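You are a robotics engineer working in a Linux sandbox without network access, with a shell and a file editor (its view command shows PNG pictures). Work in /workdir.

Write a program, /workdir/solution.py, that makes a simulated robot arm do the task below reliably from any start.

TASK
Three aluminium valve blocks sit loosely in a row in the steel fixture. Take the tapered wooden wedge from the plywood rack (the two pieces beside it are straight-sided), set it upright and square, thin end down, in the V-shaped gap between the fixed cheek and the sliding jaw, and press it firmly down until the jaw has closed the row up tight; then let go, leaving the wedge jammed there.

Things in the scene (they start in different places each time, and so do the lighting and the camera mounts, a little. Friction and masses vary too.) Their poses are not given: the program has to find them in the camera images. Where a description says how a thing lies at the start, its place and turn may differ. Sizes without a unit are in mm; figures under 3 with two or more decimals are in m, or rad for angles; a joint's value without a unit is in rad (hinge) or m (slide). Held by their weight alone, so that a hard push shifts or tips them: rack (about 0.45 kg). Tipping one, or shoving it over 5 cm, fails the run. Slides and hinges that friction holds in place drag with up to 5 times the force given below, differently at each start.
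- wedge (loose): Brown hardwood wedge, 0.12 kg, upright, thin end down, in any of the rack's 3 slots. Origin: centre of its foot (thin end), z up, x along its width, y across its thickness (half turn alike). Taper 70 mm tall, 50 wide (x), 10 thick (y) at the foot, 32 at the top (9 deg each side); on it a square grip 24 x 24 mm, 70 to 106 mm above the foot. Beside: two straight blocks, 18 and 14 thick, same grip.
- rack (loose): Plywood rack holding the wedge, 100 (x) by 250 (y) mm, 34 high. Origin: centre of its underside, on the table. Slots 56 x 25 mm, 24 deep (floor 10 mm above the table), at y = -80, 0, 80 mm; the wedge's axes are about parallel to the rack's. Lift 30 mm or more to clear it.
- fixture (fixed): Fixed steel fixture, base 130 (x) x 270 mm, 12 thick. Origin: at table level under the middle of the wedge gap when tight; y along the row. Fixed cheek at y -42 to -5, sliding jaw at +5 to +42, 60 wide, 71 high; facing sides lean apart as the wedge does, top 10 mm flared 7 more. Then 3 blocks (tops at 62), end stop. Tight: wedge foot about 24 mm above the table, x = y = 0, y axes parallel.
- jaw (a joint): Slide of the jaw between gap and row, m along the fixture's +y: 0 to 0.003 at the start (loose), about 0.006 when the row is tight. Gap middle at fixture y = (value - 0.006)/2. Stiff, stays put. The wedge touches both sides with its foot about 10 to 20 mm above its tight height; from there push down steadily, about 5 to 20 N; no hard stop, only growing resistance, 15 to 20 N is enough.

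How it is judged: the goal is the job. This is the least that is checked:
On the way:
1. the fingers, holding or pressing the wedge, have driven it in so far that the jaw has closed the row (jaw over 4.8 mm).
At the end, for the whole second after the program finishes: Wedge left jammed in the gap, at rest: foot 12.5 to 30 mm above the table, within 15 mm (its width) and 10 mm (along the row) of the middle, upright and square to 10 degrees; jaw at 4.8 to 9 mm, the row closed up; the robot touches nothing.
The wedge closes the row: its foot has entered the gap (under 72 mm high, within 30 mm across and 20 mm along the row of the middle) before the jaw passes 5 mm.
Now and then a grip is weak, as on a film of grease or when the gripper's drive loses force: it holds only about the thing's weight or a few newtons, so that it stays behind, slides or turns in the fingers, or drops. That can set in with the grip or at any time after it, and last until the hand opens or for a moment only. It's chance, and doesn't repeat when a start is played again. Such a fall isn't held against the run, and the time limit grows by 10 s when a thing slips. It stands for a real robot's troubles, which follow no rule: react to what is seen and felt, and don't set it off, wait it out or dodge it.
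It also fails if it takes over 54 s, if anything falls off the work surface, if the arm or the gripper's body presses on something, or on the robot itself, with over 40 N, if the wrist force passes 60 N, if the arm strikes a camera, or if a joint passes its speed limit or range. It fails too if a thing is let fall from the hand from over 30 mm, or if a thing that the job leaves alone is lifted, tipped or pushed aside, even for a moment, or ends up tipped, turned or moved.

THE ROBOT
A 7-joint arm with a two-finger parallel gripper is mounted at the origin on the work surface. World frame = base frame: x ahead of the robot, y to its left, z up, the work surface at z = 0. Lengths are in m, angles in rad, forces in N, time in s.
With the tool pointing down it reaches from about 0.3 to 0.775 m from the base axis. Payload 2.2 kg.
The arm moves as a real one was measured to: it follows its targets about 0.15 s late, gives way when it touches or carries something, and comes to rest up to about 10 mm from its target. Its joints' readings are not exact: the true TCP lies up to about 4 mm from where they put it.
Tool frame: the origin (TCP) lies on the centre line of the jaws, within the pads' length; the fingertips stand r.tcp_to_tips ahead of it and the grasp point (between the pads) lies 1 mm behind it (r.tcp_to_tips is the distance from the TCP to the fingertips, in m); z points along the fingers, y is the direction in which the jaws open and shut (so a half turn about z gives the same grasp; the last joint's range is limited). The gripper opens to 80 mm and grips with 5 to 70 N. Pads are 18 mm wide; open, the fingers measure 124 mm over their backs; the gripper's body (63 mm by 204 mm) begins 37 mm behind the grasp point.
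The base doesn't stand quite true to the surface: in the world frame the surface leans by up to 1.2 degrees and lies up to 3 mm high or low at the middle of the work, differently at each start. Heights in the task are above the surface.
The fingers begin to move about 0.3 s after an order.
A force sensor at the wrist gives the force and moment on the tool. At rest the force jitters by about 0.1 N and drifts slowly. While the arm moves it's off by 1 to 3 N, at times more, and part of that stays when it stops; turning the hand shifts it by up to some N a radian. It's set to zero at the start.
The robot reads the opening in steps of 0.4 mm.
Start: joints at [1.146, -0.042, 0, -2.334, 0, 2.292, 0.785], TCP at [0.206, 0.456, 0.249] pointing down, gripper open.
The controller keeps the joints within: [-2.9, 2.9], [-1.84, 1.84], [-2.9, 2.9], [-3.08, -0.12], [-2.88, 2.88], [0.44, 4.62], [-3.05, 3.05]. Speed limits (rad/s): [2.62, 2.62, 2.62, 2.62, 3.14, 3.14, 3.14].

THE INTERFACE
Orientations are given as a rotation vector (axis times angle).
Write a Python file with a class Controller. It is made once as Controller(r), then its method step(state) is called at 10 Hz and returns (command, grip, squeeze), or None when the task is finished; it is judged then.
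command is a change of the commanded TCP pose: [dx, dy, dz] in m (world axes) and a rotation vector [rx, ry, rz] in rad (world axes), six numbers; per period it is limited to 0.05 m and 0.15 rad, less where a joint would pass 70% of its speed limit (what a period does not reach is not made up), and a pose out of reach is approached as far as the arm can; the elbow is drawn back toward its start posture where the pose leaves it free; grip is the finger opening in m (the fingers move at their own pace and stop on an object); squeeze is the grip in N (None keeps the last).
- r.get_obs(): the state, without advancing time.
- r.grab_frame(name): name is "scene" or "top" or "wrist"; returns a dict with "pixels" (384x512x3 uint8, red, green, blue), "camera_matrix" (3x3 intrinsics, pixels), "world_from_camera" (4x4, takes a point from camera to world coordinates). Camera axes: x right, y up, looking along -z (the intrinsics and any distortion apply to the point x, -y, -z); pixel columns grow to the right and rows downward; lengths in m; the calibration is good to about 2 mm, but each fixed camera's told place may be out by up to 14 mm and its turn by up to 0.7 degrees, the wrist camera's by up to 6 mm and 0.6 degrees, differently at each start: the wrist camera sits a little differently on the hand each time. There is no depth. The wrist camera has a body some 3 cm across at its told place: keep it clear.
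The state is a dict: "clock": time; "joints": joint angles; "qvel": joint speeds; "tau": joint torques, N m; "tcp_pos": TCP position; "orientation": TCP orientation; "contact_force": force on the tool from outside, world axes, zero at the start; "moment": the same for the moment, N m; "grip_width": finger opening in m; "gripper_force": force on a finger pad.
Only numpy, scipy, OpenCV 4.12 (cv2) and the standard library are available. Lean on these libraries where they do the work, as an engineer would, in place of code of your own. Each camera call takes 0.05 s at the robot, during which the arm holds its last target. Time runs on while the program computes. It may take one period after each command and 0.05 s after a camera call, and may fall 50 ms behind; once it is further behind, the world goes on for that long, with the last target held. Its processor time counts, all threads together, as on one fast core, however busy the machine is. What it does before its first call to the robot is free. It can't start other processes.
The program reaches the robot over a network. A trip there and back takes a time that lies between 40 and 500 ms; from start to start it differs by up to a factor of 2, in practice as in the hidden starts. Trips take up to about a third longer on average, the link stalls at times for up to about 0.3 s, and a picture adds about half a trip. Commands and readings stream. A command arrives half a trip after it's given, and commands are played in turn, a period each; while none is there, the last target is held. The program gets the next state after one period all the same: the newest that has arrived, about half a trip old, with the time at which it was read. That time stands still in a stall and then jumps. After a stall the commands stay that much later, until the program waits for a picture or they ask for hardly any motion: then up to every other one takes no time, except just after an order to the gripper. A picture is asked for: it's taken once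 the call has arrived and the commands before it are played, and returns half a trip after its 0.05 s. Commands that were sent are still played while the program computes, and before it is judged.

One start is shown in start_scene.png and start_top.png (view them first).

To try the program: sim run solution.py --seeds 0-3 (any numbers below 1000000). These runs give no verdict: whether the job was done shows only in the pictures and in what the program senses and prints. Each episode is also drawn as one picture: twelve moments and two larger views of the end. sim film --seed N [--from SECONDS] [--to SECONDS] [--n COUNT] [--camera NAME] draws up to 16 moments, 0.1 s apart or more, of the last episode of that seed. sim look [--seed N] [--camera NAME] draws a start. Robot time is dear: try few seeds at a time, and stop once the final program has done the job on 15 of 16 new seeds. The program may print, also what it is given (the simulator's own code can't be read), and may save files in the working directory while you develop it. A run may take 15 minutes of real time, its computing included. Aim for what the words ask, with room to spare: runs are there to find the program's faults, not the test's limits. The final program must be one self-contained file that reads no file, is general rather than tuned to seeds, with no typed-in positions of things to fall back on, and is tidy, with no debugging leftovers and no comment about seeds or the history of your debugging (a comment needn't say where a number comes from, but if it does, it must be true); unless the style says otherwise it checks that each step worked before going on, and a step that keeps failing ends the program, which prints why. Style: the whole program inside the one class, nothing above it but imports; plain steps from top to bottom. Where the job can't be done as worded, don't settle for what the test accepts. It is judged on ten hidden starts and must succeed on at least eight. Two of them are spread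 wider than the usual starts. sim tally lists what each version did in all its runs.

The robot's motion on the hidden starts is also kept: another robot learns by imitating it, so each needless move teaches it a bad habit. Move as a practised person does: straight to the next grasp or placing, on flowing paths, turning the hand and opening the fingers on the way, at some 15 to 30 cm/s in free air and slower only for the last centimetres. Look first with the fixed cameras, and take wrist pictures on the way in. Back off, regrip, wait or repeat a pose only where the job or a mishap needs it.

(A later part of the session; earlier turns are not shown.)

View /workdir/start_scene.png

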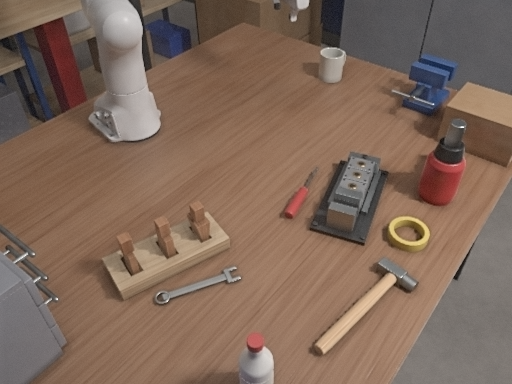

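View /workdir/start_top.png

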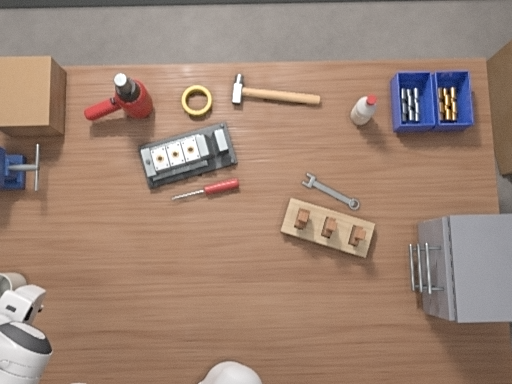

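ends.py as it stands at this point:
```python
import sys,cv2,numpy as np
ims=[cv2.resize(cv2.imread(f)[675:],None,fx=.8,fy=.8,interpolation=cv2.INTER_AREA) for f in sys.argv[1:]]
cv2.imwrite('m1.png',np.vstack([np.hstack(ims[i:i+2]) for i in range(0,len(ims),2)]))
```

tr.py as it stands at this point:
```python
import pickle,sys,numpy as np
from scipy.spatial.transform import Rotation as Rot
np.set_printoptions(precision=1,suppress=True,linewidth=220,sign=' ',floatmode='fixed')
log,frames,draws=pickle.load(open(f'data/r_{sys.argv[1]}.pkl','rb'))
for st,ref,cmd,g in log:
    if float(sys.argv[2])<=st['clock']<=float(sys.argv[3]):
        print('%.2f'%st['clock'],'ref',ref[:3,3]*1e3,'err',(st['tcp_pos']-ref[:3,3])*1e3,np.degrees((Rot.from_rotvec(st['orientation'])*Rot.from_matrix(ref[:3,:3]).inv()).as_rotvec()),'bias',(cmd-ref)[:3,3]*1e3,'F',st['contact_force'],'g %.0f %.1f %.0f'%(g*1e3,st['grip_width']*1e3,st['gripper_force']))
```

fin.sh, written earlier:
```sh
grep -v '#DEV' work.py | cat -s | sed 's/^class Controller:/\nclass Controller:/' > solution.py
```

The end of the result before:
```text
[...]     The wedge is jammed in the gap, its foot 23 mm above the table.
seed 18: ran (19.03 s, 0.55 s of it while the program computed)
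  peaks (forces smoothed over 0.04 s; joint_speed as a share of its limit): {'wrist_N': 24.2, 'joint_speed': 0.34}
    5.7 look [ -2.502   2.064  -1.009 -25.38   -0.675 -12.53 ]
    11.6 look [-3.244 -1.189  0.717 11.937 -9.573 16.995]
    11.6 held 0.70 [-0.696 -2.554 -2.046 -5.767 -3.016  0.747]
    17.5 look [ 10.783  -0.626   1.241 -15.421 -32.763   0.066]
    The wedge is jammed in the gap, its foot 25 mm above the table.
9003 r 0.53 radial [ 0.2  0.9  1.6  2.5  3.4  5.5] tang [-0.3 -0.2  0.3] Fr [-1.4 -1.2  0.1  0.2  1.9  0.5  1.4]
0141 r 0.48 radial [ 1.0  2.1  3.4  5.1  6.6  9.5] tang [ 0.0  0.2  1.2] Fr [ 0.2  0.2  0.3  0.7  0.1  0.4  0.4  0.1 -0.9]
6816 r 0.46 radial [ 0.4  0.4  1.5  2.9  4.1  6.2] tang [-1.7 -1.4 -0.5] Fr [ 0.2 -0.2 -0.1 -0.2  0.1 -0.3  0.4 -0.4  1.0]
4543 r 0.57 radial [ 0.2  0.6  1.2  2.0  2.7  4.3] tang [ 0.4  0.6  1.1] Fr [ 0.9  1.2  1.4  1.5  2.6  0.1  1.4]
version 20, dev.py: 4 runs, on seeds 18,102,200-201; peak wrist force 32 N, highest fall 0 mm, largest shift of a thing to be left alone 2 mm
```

```bash
cd /workdir; sed -i 's/WRIST_SLACK = 0.035 /WRIST_SLACK = 0.043 /' work.py; bash fin.sh; sim run solution.py --seeds 300-307 | grep -vE "drawn|printed"; sim tally | tail -1;  python3 ends.py pics/film_*_30[0-7].png
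```

View /workdir/m1.png

```text
seed 300: ran (18.79 s, 0.53 s of it while the program computed)
  peaks (forces smoothed over 0.04 s; joint_speed as a share of its limit): {'wrist_N': 27.99, 'joint_speed': 0.33}
    The wedge is jammed in the gap, its foot 22 mm above the table.
seed 301: ran (18.72 s, 0.49 s of it while the program computed)
  peaks (forces smoothed over 0.04 s; joint_speed as a share of its limit): {'wrist_N': 25.19, 'joint_speed': 0.25}
    The wedge is jammed in the gap, its foot 21 mm above the table.
seed 302: ran (20.43 s, 0.47 s of it while the program computed)
  peaks (forces smoothed over 0.04 s; joint_speed as a share of its limit): {'wrist_N': 24.93, 'joint_speed': 0.32}
    The wedge is jammed in the gap, its foot 21 mm above the table.
seed 303: ran (23.77 s, 0.69 s of it while the program computed)
  peaks (forces smoothed over 0.04 s; joint_speed as a share of its limit): {'wrist_N': 22.83, 'joint_speed': 0.24}
    Mishap: the wedge slipped out of the fingers
    The wedge is jammed in the gap, its foot 26 mm above the table.
seed 304: ran (18.42 s, 0.51 s of it while the program computed)
  peaks (forces smoothed over 0.04 s; joint_speed as a share of its limit): {'wrist_N': 23.81, 'joint_speed': 0.3}
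    The wedge is jammed in the gap, its foot 25 mm above the table.
seed 305: ran (19.49 s, 0.44 s of it while the program computed)
  peaks (forces smoothed over 0.04 s; joint_speed as a share of its limit): {'wrist_N': 25.74, 'joint_speed': 0.28}
    The wedge is jammed in the gap, its foot 20 mm above the table.
seed 306: ran (23.86 s, 0.57 s of it while the program computed)
  peaks (forces smoothed over 0.04 s; joint_speed as a share of its limit): {'wrist_N': 23.85, 'joint_speed': 0.25}
    Mishap: the wedge slipped out of the fingers
    The wedge is jammed in the gap, its foot 22 mm above the table.
seed 307: ran (22.04 s, 0.59 s of it while the program computed)
  peaks (forces smoothed over 0.04 s; joint_speed as a share of its limit): {'wrist_N': 25.3, 'joint_speed': 0.25}
    Mishap: the wedge slipped out of the fingers
    The wedge is jammed in the gap, its foot 23 mm above the table.
8 run
version 21, solution.py as it stands: 8 runs, on seeds 300-307; peak wrist force 28 N, highest fall 0 mm, largest shift of a thing to be left alone 2 mm
```

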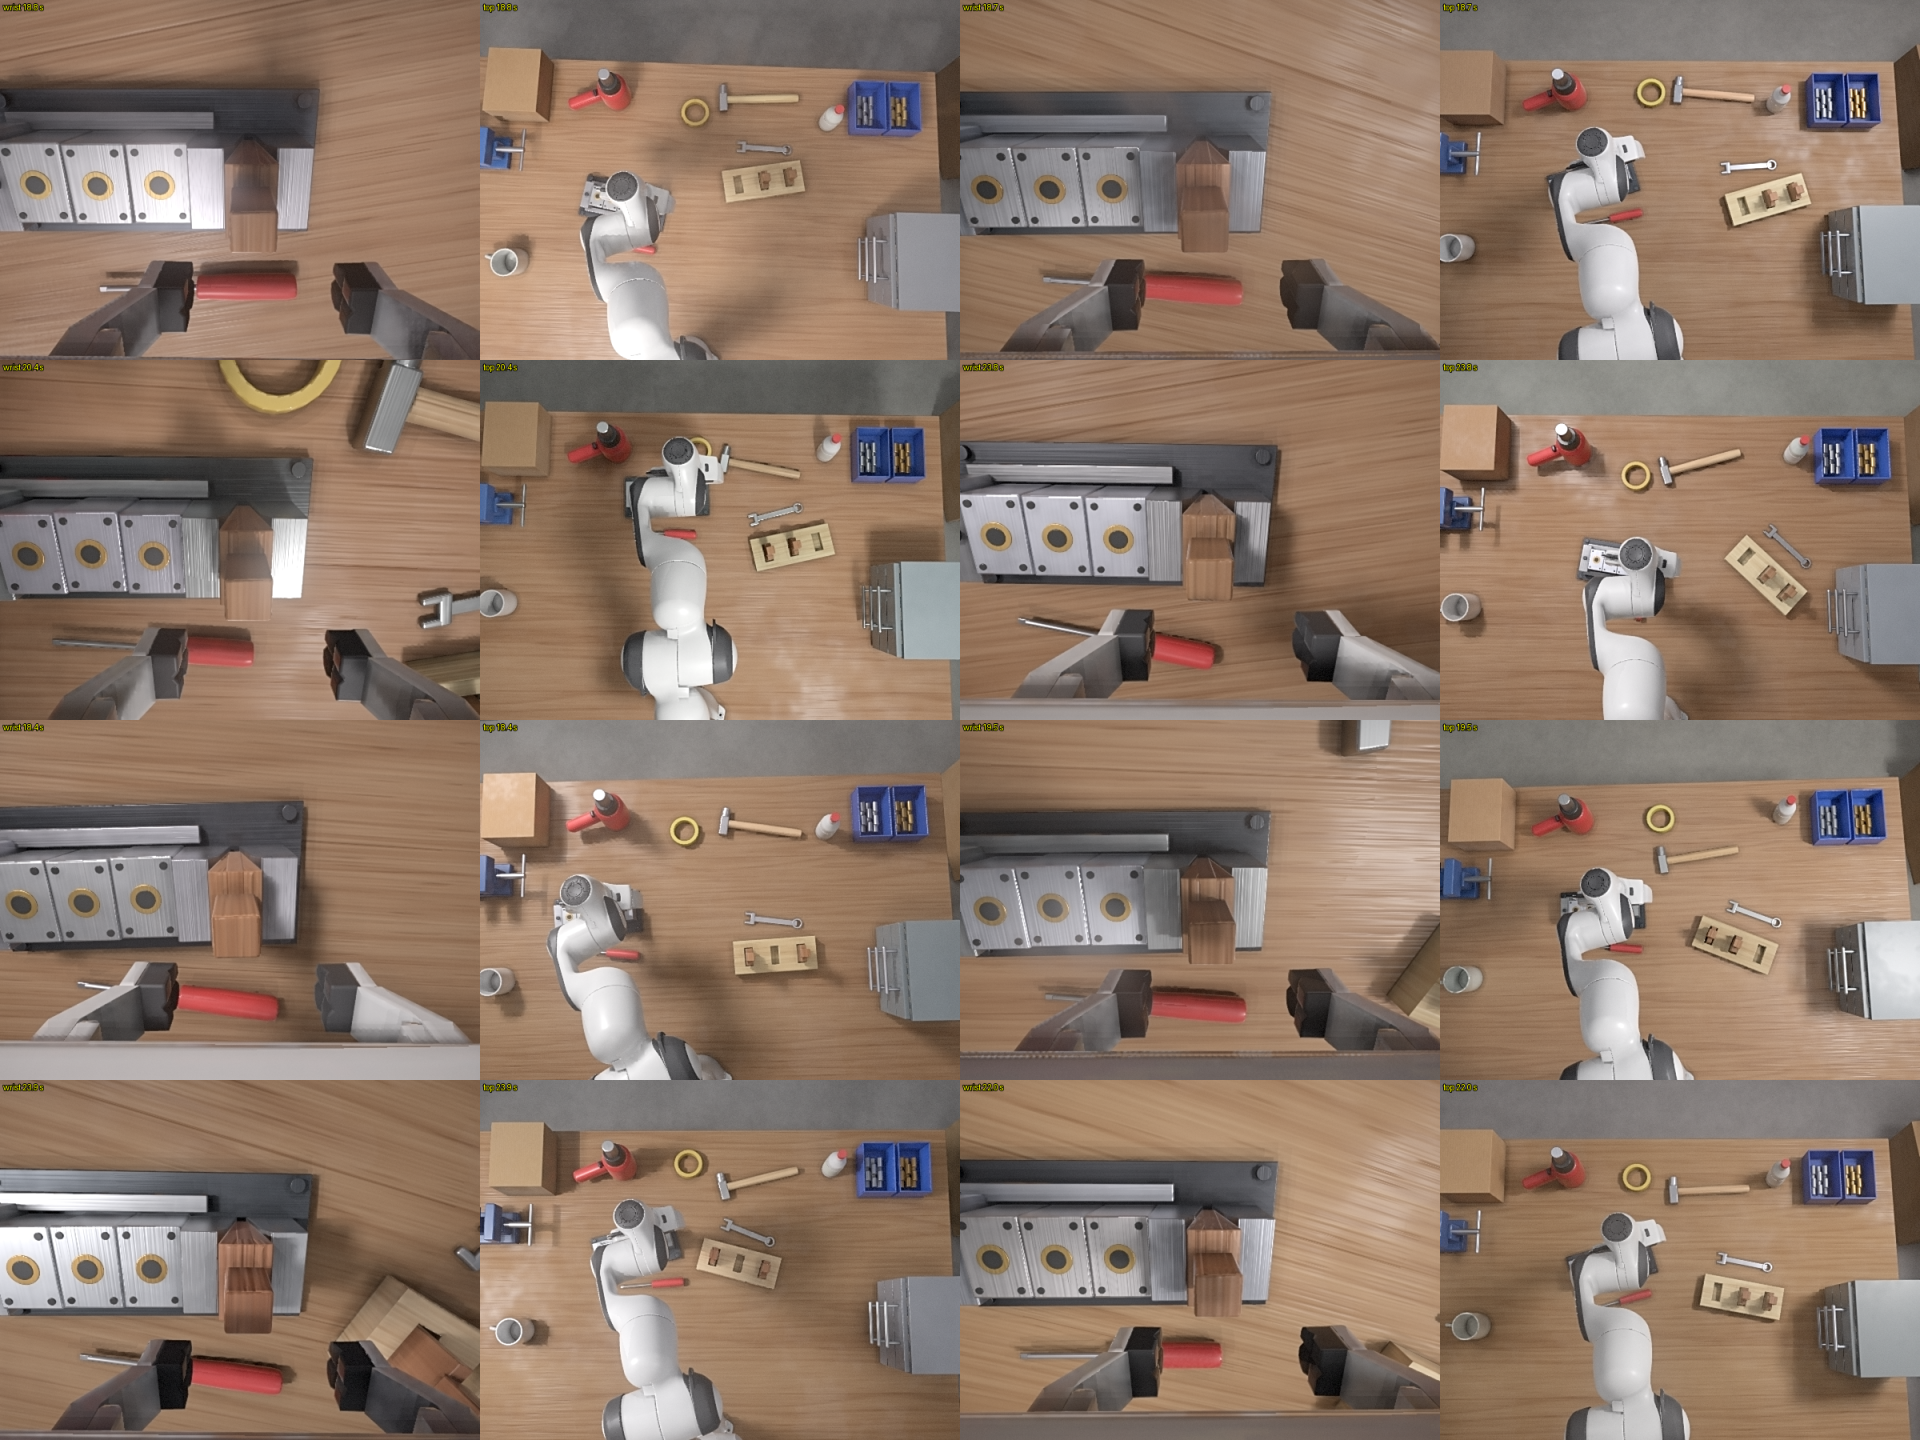

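```bash
cd /workdir; python3 tr.py 0141 6.5 8.6; for s in 303 306 307; do sim film --seed $s --from 7 --to 10 --n 8 --camera wrist; done; python3 -c "
import cv2,glob,numpy as np
cv2.imwrite('m1.png',np.vstack([cv2.imread(glob.glob(f'pics/part_*_{s}.png')[0]) for s in (303,306,307)]))"
```

View /workdir/m1.png

```text
6.58 ref [ 456.2 -163.1   92.8] err [-2.0  3.5  2.0] [ 0.4  0.4 -0.1] bias [ 5.0 -2.5 -1.0] F [ 0.8 -0.2 -0.1] g 0 52.2 0
6.69 ref [ 456.2 -163.1   92.8] err [-1.5  3.1  2.0] [ 0.5  0.2 -0.2] bias [ 5.2 -2.8 -1.3] F [ 0.7 -0.1  0.4] g 0 48.0 0
6.80 ref [ 456.2 -163.1   92.8] err [-1.1  2.7  2.1] [ 0.5  0.1 -0.3] bias [ 5.2 -2.8 -1.3] F [ 0.5 -0.4 -0.1] g 0 37.8 0
6.89 ref [ 456.2 -163.1   92.8] err [-0.8  2.4  2.1] [ 0.6 -0.0 -0.4] bias [ 5.2 -2.8 -1.3] F [ 0.9 -0.1  0.0] g 0 28.7 0
6.99 ref [ 455.8 -163.0   93.2] err [-0.2  2.1  1.7] [ 0.6 -0.2 -0.4] bias [ 5.2 -2.8 -1.3] F [-0.1 -0.3  0.9] g 0 23.8 59
7.09 ref [ 449.6 -159.7   94.7] err [ 6.2 -1.3  0.2] [-0.2 -1.9 -0.5] bias [ 5.2 -2.8 -1.3] F [-0.6 -0.2  2.6] g 0 23.8 59
7.19 ref [ 449.6 -159.7  105.0] err [  6.4  -1.5 -10.1] [-0.1 -2.0 -0.6] bias [ 5.2 -2.8 -1.3] F [ 0.3 -0.4  0.7] g 0 23.8 10
7.29 ref [ 449.6 -159.7  121.9] err [  6.5  -1.6 -27.0] [-0.1 -2.1 -0.6] bias [ 5.2 -2.8 -1.3] F [ 0.0 -0.5  0.7] g 0 23.8 8
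7.38 ref [ 449.8 -159.5  144.5] err [  6.4  -1.9 -49.7] [-0.1 -2.1 -0.6] bias [ 5.2 -2.8 -1.3] F [ 0.1 -0.4  0.7] g 0 23.8 8
7.49 ref [ 454.8 -153.8  169.1] err [  1.3  -7.7 -74.4] [ 0.1 -1.9 -0.5] bias [ 5.2 -2.8 -1.3] F [ 0.2 -0.4  0.8] g 0 23.8 8
7.59 ref [ 468.0 -138.1  185.3] err [-11.9 -23.3 -90.8] [ 0.2 -1.5 -0.3] bias [ 5.2 -2.8 -1.3] F [ 0.5 -0.7  0.8] g 0 23.8 8
7.69 ref [ 484.4 -118.5  191.6] err [-28.2 -42.9 -96.8] [ 0.4 -1.0 -0.7] bias [ 5.2 -2.8 -1.3] F [ 0.1 -0.1 -1.3] g 0 23.8 8
7.79 ref [501.1 -98.3 193.1] err [-43.5 -63.4 -93.8] [ 0.7 -0.4 -2.1] bias [ 5.2 -2.8 -1.3] F [ 0.0 -1.2 -1.2] g 0 23.8 8
7.89 ref [517.2 -77.8 194.2] err [-56.1 -84.6 -79.8] [ 1.0 -0.1 -4.6] bias [ 5.2 -2.8 -1.3] F [ 0.3 -0.4 -1.6] g 0 23.8 8
7.99 ref [517.0 -78.2 194.4] err [-51.0 -83.0 -55.0] [ 1.2 -0.5 -4.5] bias [ 5.2 -2.8 -1.3] F [-0.5 -1.9  0.3] g 52 10.2 0
8.07 ref [514.7 -81.2 196.1] err [-44.1 -74.9 -35.1] [ 1.3 -0.9 -4.4] bias [ 5.2 -2.8 -1.3] F [-1.5 -1.5 -0.3] g 52 2.3 0
8.18 ref [509.6 -88.3 199.9] err [-28.5 -49.0 -12.5] [ 1.4 -1.6 -3.9] bias [ 5.2 -2.8 -1.3] F [-0.3 -3.2  2.3] g 52 0.4 0
8.29 ref [501.6 -99.4 205.9] err [ -7.3 -12.4  -8.9] [ 1.4 -2.1 -2.2] bias [ 5.2 -2.8 -1.3] F [ 0.9 -0.4  0.4] g 52 0.4 0
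8.38 ref [ 491.7 -113.1  213.3] err [ 14.1  23.3 -15.0] [ 1.3 -2.4  0.7] bias [ 5.2 -2.8 -1.3] F [ 1.9 -0.5  1.3] g 52 0.4 0
8.49 ref [ 481.5 -127.3  220.9] err [ 35.8  54.7 -24.2] [ 1.3 -2.4  3.6] bias [ 5.2 -2.8 -1.3] F [ 1.3  2.2  0.5] g 52 0.4 0
8.59 ref [ 471.6 -141.0  228.3] err [ 48.6  67.7 -34.6] [ 1.3 -2.1  4.9] bias [ 5.2 -2.8 -1.3] F [ 2.0  1.0  0.9] g 52 0.4 0
picture: /workdir/pics/part_4_303.png
picture: /workdir/pics/part_5_306.png
picture: /workdir/pics/part_6_307.png
```

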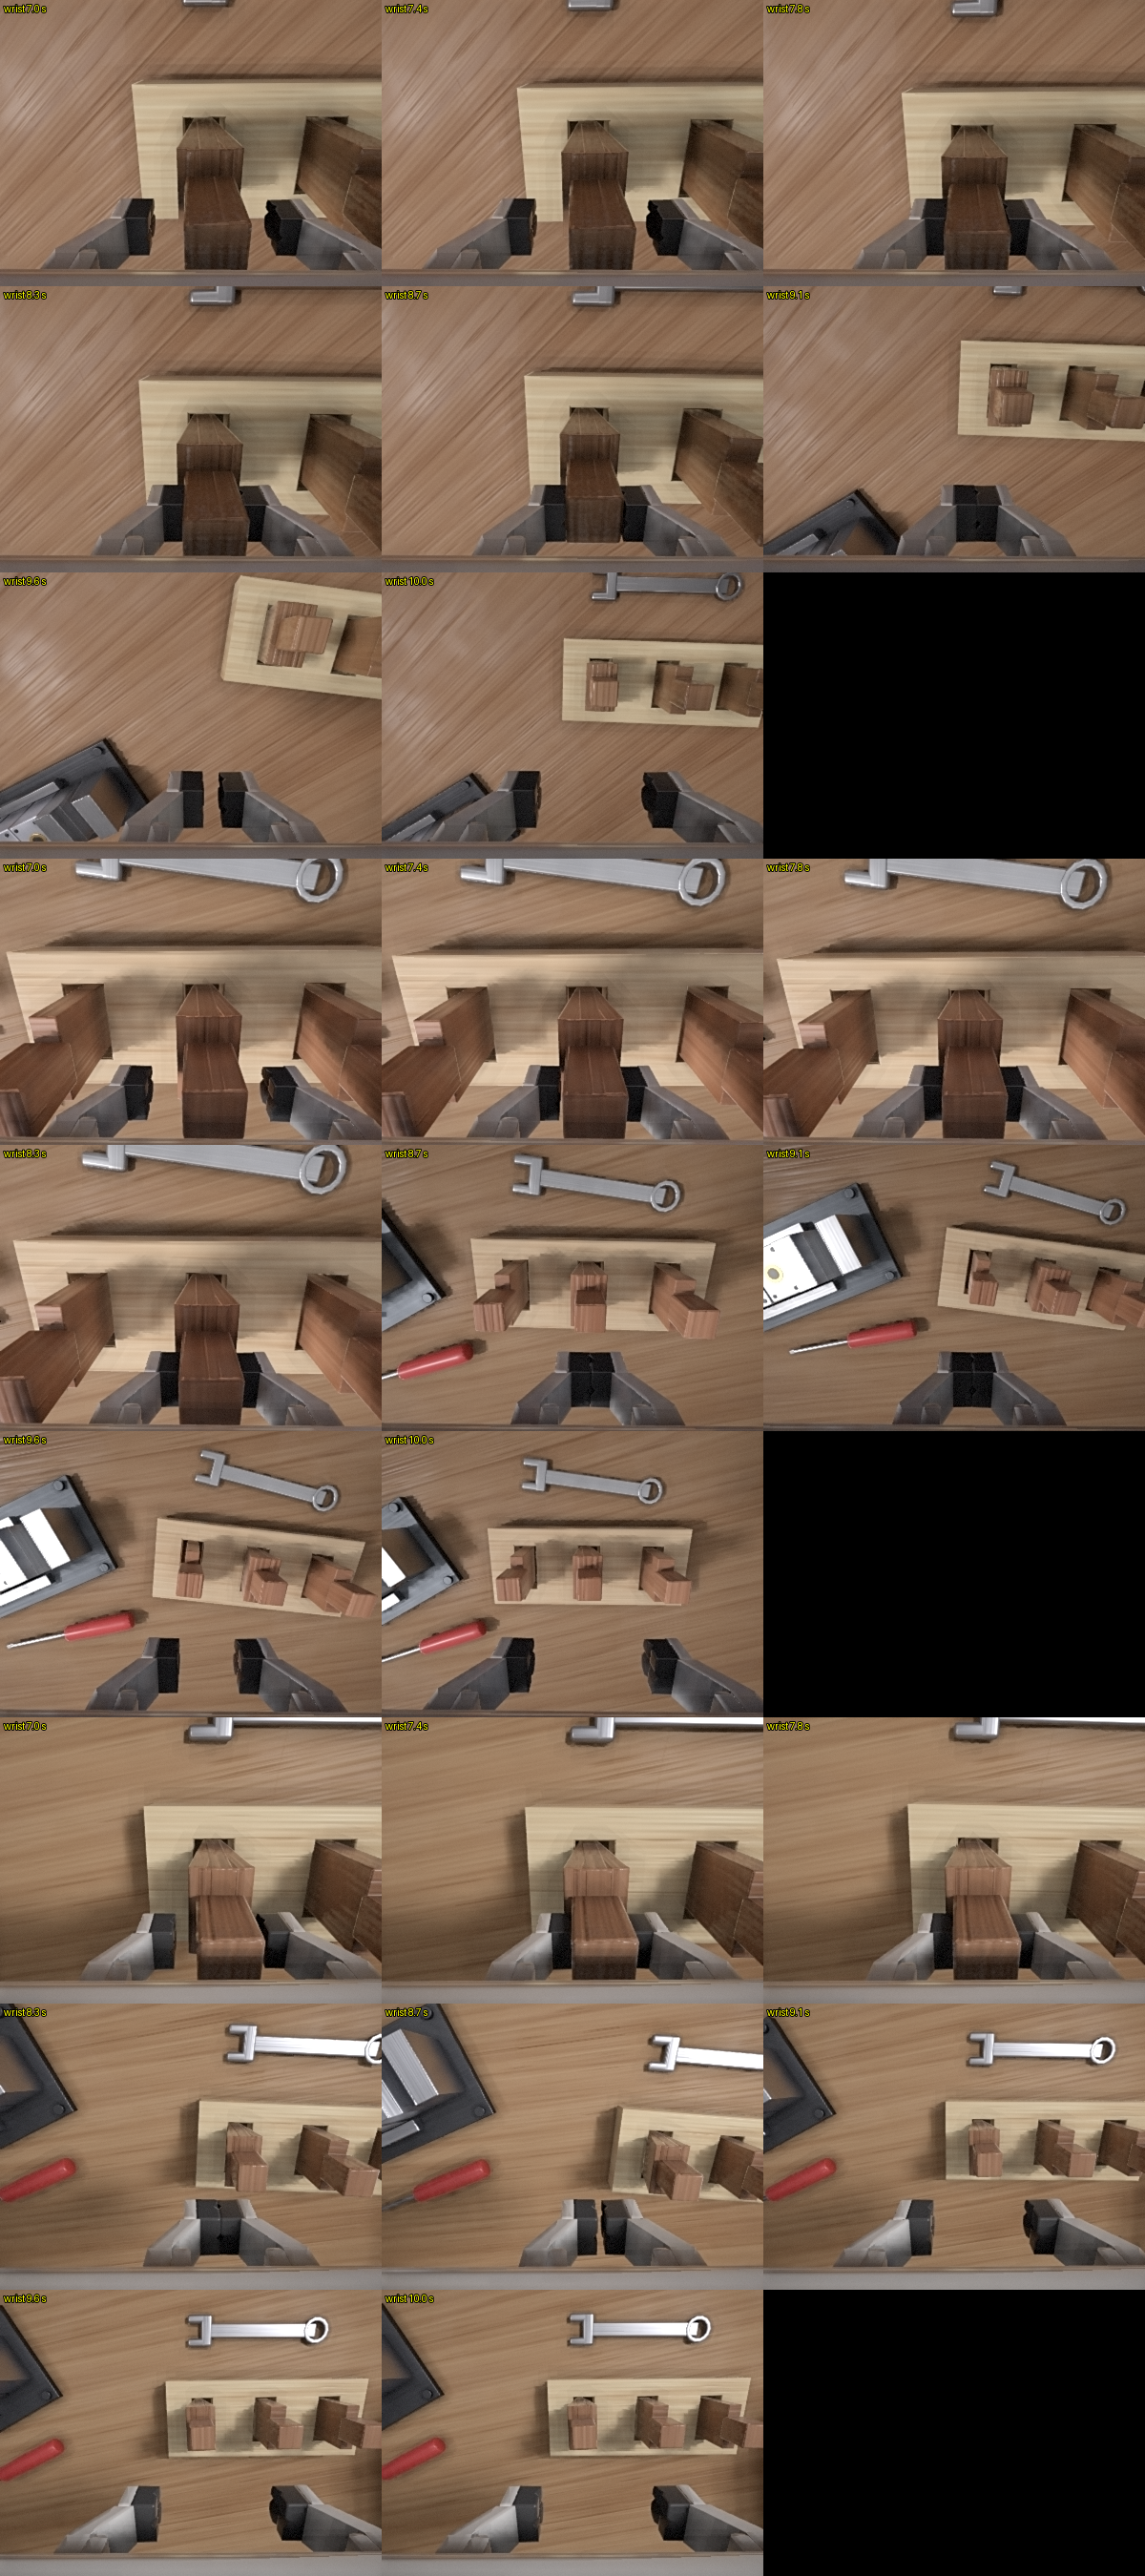

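```bash
cd /workdir && sim run solution.py --seeds 308-315 2>&1 | tail -80; sim tally | tail -5; grep -nE "DEV|note|seed" solution.py; wc -l solution.py
```

```text
seed 308: ran (17.8 s, 0.52 s of it while the program computed)
  peaks (forces smoothed over 0.04 s; joint_speed as a share of its limit): {'wrist_N': 24.27, 'joint_speed': 0.31}
  printed:
    The wedge is jammed in the gap, its foot 21 mm above the table.
seed 309: ran (18.35 s, 0.42 s of it while the program computed)
  peaks (forces smoothed over 0.04 s; joint_speed as a share of its limit): {'wrist_N': 24.89, 'joint_speed': 0.33}
  printed:
    The wedge is jammed in the gap, its foot 25 mm above the table.
seed 310: ran (18.44 s, 0.53 s of it while the program computed)
  peaks (forces smoothed over 0.04 s; joint_speed as a share of its limit): {'wrist_N': 22.03, 'joint_speed': 0.29}
  printed:
    The wedge is jammed in the gap, its foot 21 mm above the table.
seed 311: ran (17.26 s, 0.53 s of it while the program computed)
  peaks (forces smoothed over 0.04 s; joint_speed as a share of its limit): {'wrist_N': 26.85, 'joint_speed': 0.22}
  printed:
    The wedge is jammed in the gap, its foot 22 mm above the table.
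seed 312: ran (19.29 s, 0.42 s of it while the program computed)
  peaks (forces smoothed over 0.04 s; joint_speed as a share of its limit): {'wrist_N': 24.86, 'joint_speed': 0.27}
  printed:
    The wedge is jammed in the gap, its foot 22 mm above the table.
seed 313: ran (17.88 s, 0.49 s of it while the program computed)
  peaks (forces smoothed over 0.04 s; joint_speed as a share of its limit): {'wrist_N': 27.94, 'joint_speed': 0.27}
  printed:
    The wedge is jammed in the gap, its foot 25 mm above the table.
seed 314: ran (18.75 s, 0.54 s of it while the program computed)
  peaks (forces smoothed over 0.04 s; joint_speed as a share of its limit): {'wrist_N': 23.87, 'joint_speed': 0.28}
  printed:
    The wedge is jammed in the gap, its foot 23 mm above the table.
seed 315: ran (24.7 s, 0.63 s of it while the program computed)
  peaks (forces smoothed over 0.04 s; joint_speed as a share of its limit): {'wrist_N': 25.08, 'joint_speed': 0.32}
  printed:
    Mishap: the wedge slipped out of the fingers
    The wedge is jammed in the gap, its foot 22 mm above the table.
seed 308 drawn, picture: /workdir/pics/film_93_308.png
seed 309 drawn, picture: /workdir/pics/film_93_309.png
seed 310 drawn, picture: /workdir/pics/film_93_310.png
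seed 311 drawn, picture: /workdir/pics/film_93_311.png
seed 312 drawn, picture: /workdir/pics/film_93_312.png
seed 313 drawn, picture: /workdir/pics/film_93_313.png
seed 314 drawn, picture: /workdir/pics/film_93_314.png
seed 315 drawn, picture: /workdir/pics/film_93_315.png
8 run
version 17, solution.py: 8 runs, on seeds 100-107; peak wrist force 40 N, highest fall 0 mm, largest shift of a thing to be left alone 10 mm
version 18, dev.py: 1 runs, on seeds 102; peak wrist force 41 N, highest fall 0 mm, largest shift of a thing to be left alone 6 mm
version 19, solution.py: 17 runs, on seeds 102,200-215; peak wrist force 32 N, highest fall 0 mm, largest shift of a thing to be left alone 12 mm
version 20, dev.py: 4 runs, on seeds 18,102,200-201; peak wrist force 32 N, highest fall 0 mm, largest shift of a thing to be left alone 2 mm
version 21, solution.py as it stands: 16 runs, on seeds 300-315; peak wrist force 28 N, highest fall 0 mm, largest shift of a thing to be left alone 2 mm
971 solution.py
```

```bash
cd /workdir && python3 ends.py pics/film_93_30[89].png pics/film_93_31[0-5].png; head -30 solution.py; grep -nE "^[a-zA-Z]" solution.py; grep -nE "open\(|imwrite|np\.save|np\.load" solution.py
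```

View /workdir/m1.png

View /workdir/pics/film_93_315.png

```text
import cv2
import numpy as np
from scipy.ndimage import maximum_filter
from scipy.spatial import KDTree
from scipy.spatial.transform import Rotation as Rot


class Controller:
    """Takes the wedge from the rack and jams it in the fixture.

    The steps are generators that yield one command a period; job() lists them in order.
    Poses are 4x4 matrices in m; the shapes of things are written in mm.
    """

    PERIOD = 0.1
    SLOTS = (-0.08, 0.0, 0.08)
    SLOT_FLOOR = 0.010
    GRASP_HEIGHT = 0.086      # TCP above the wedge's foot
    FREE_HEIGHT = 0.24        # TCP height at which the hand can turn and travel freely with the wedge
    OPENING = 0.052
    SQUEEZE = 60.0
    HOVER_HEIGHT = 0.110      # wedge's foot above the table for the look at the gap
    TIGHT_HEIGHT = 0.024      # ... when the row is tight
    LOOSE_HEIGHT = 0.030      # ... above which it is not
    PRESS_FORCE = 20.0
    HARD_PRESS_FORCE = 32.0   # for a stiff jaw
    BUMP_FORCE = 15.0
    WRIST_SLACK = 0.043       # rad that joint 6's target must turn back before the joint follows
    ARM_STIFFNESS = 900.0     # N/m, roughly, in pushing down

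1:import cv2
2:import numpy as np
3:from scipy.ndimage import maximum_filter
4:from scipy.spatial import KDTree
5:from scipy.spatial.transform import Rotation as Rot
8:class Controller:
```

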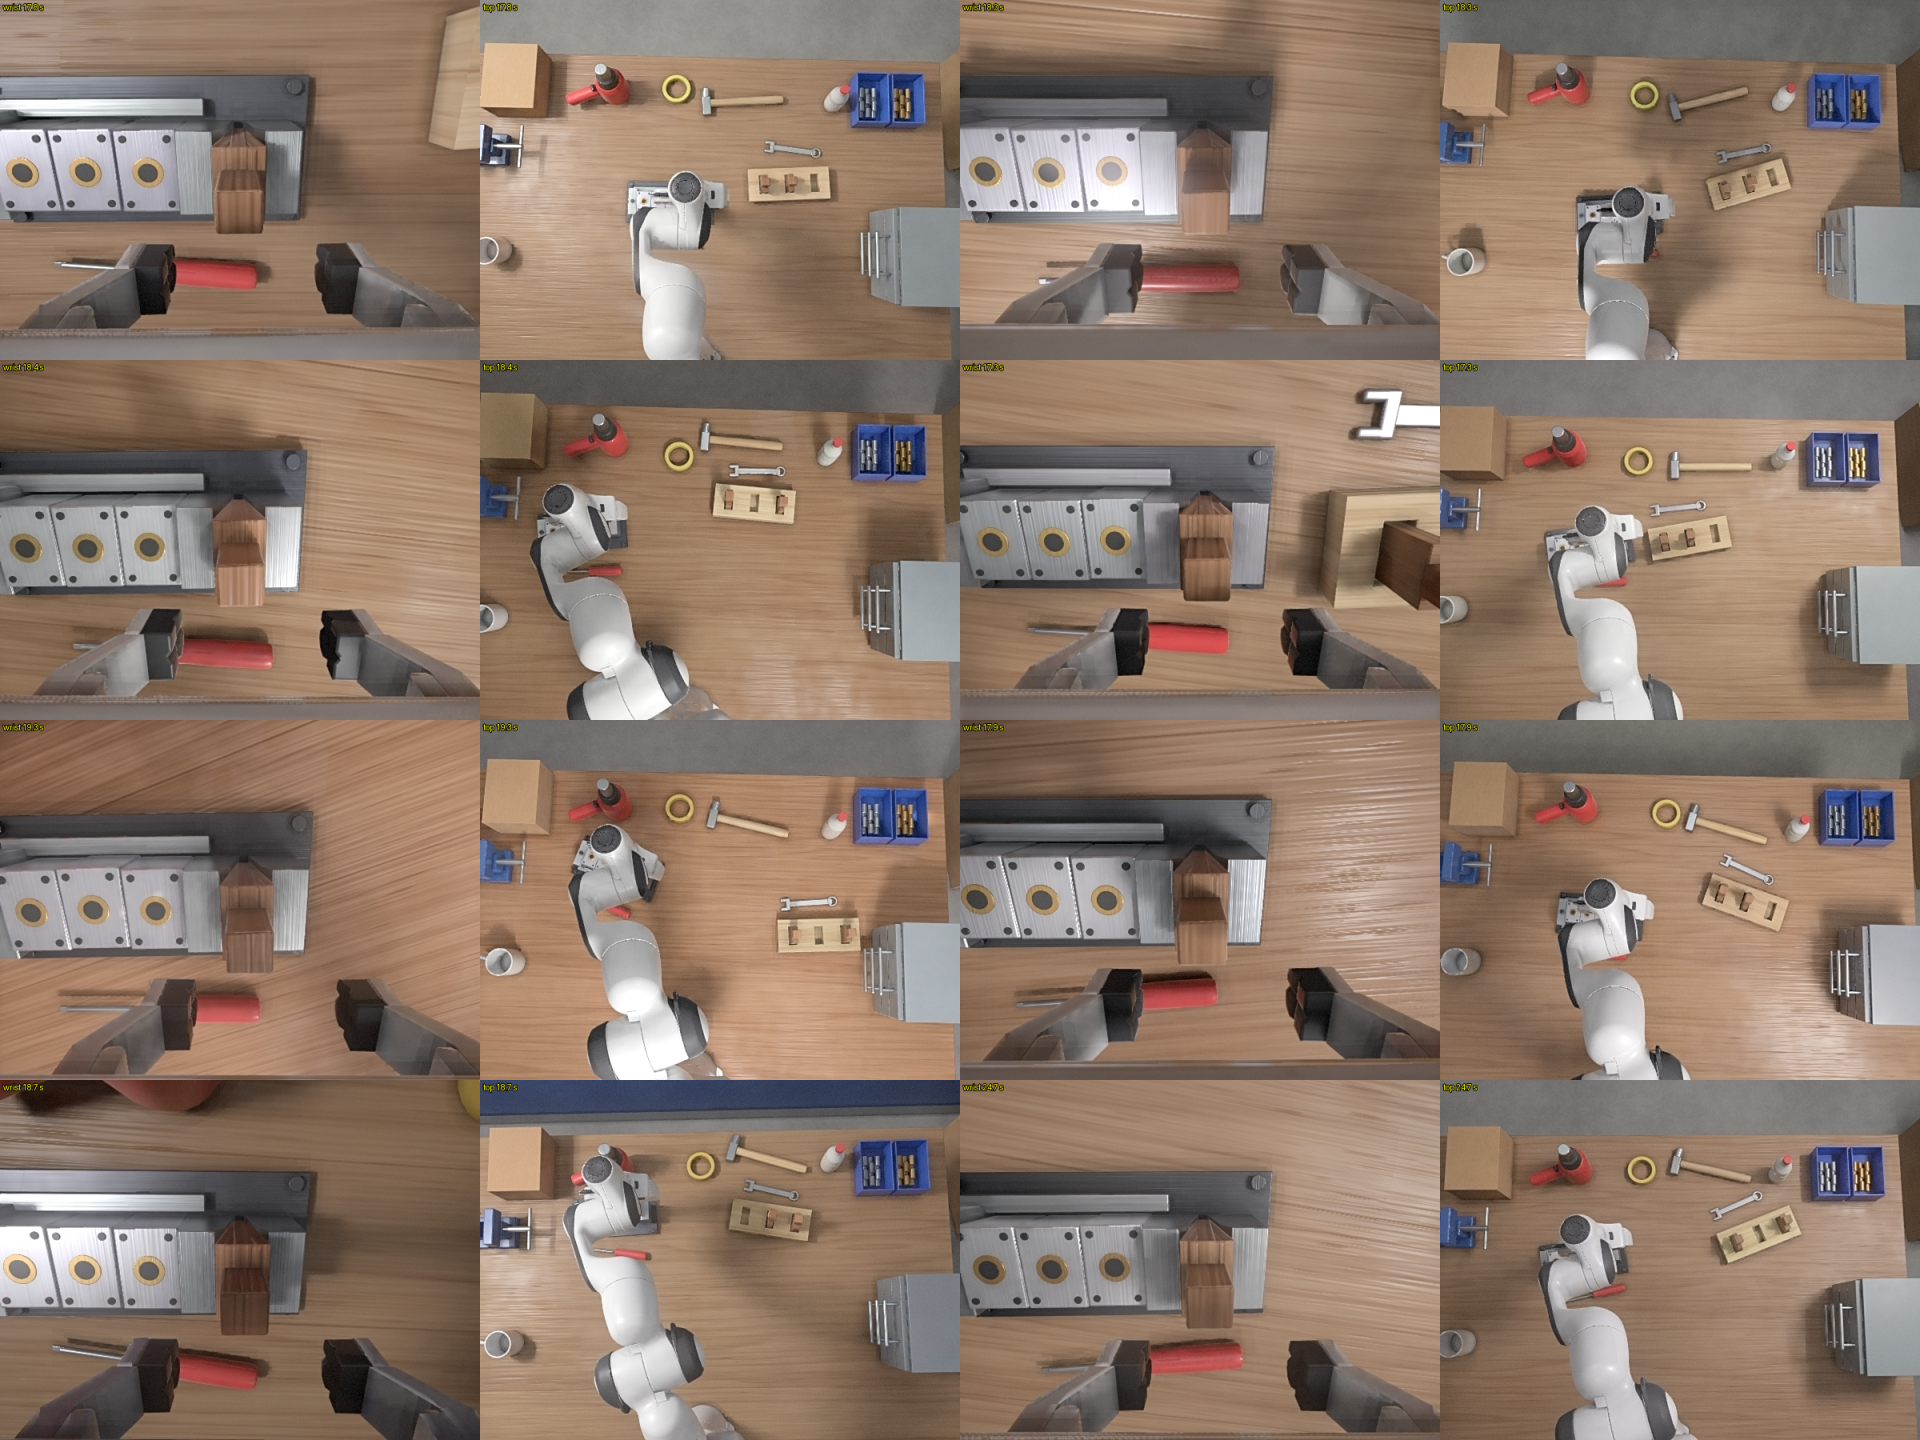

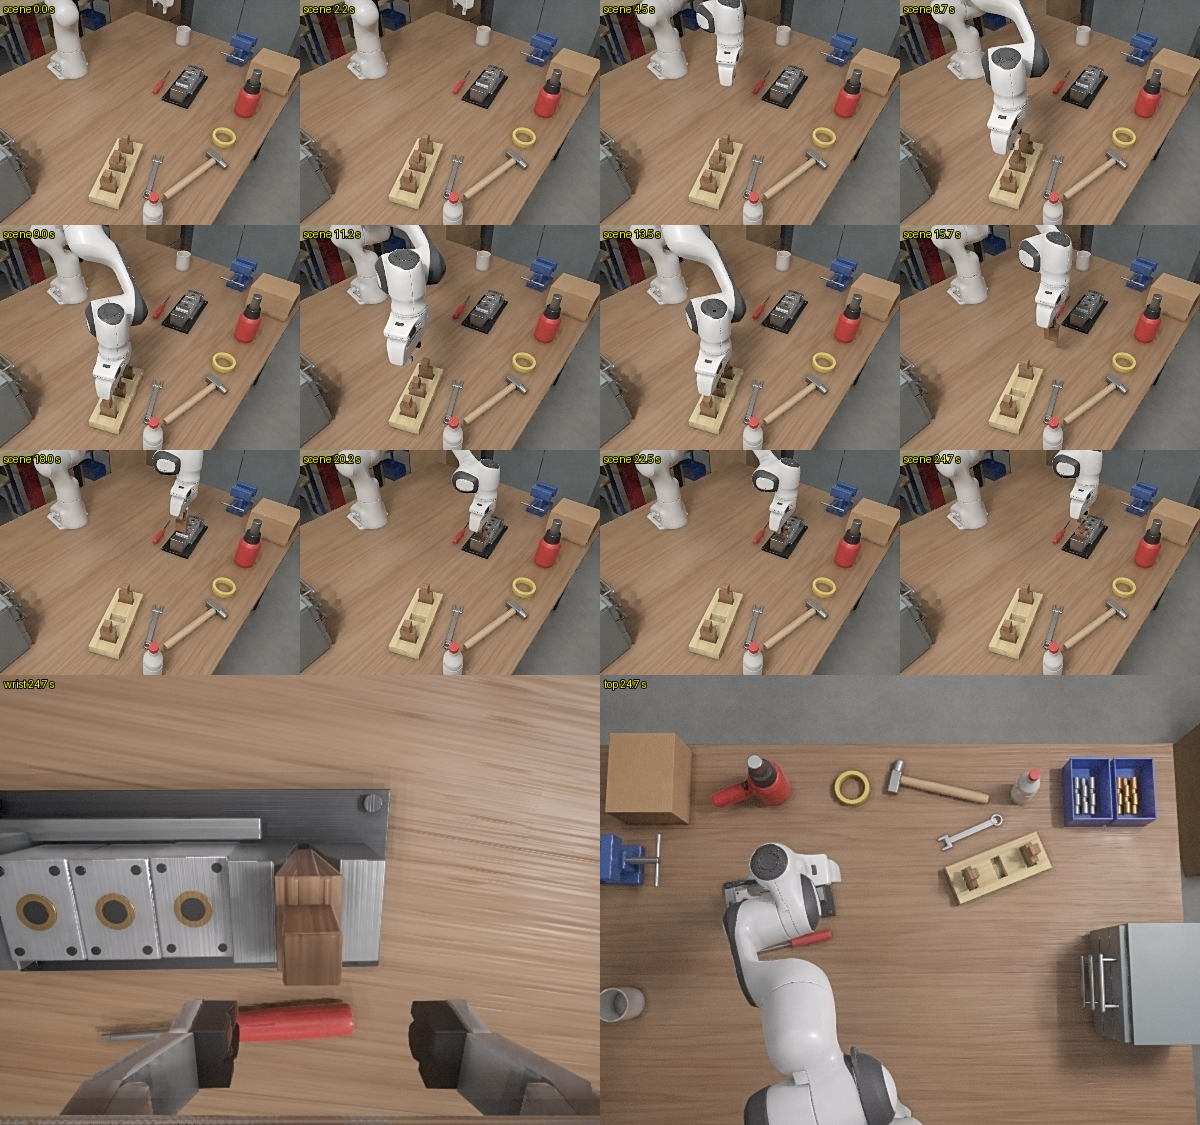

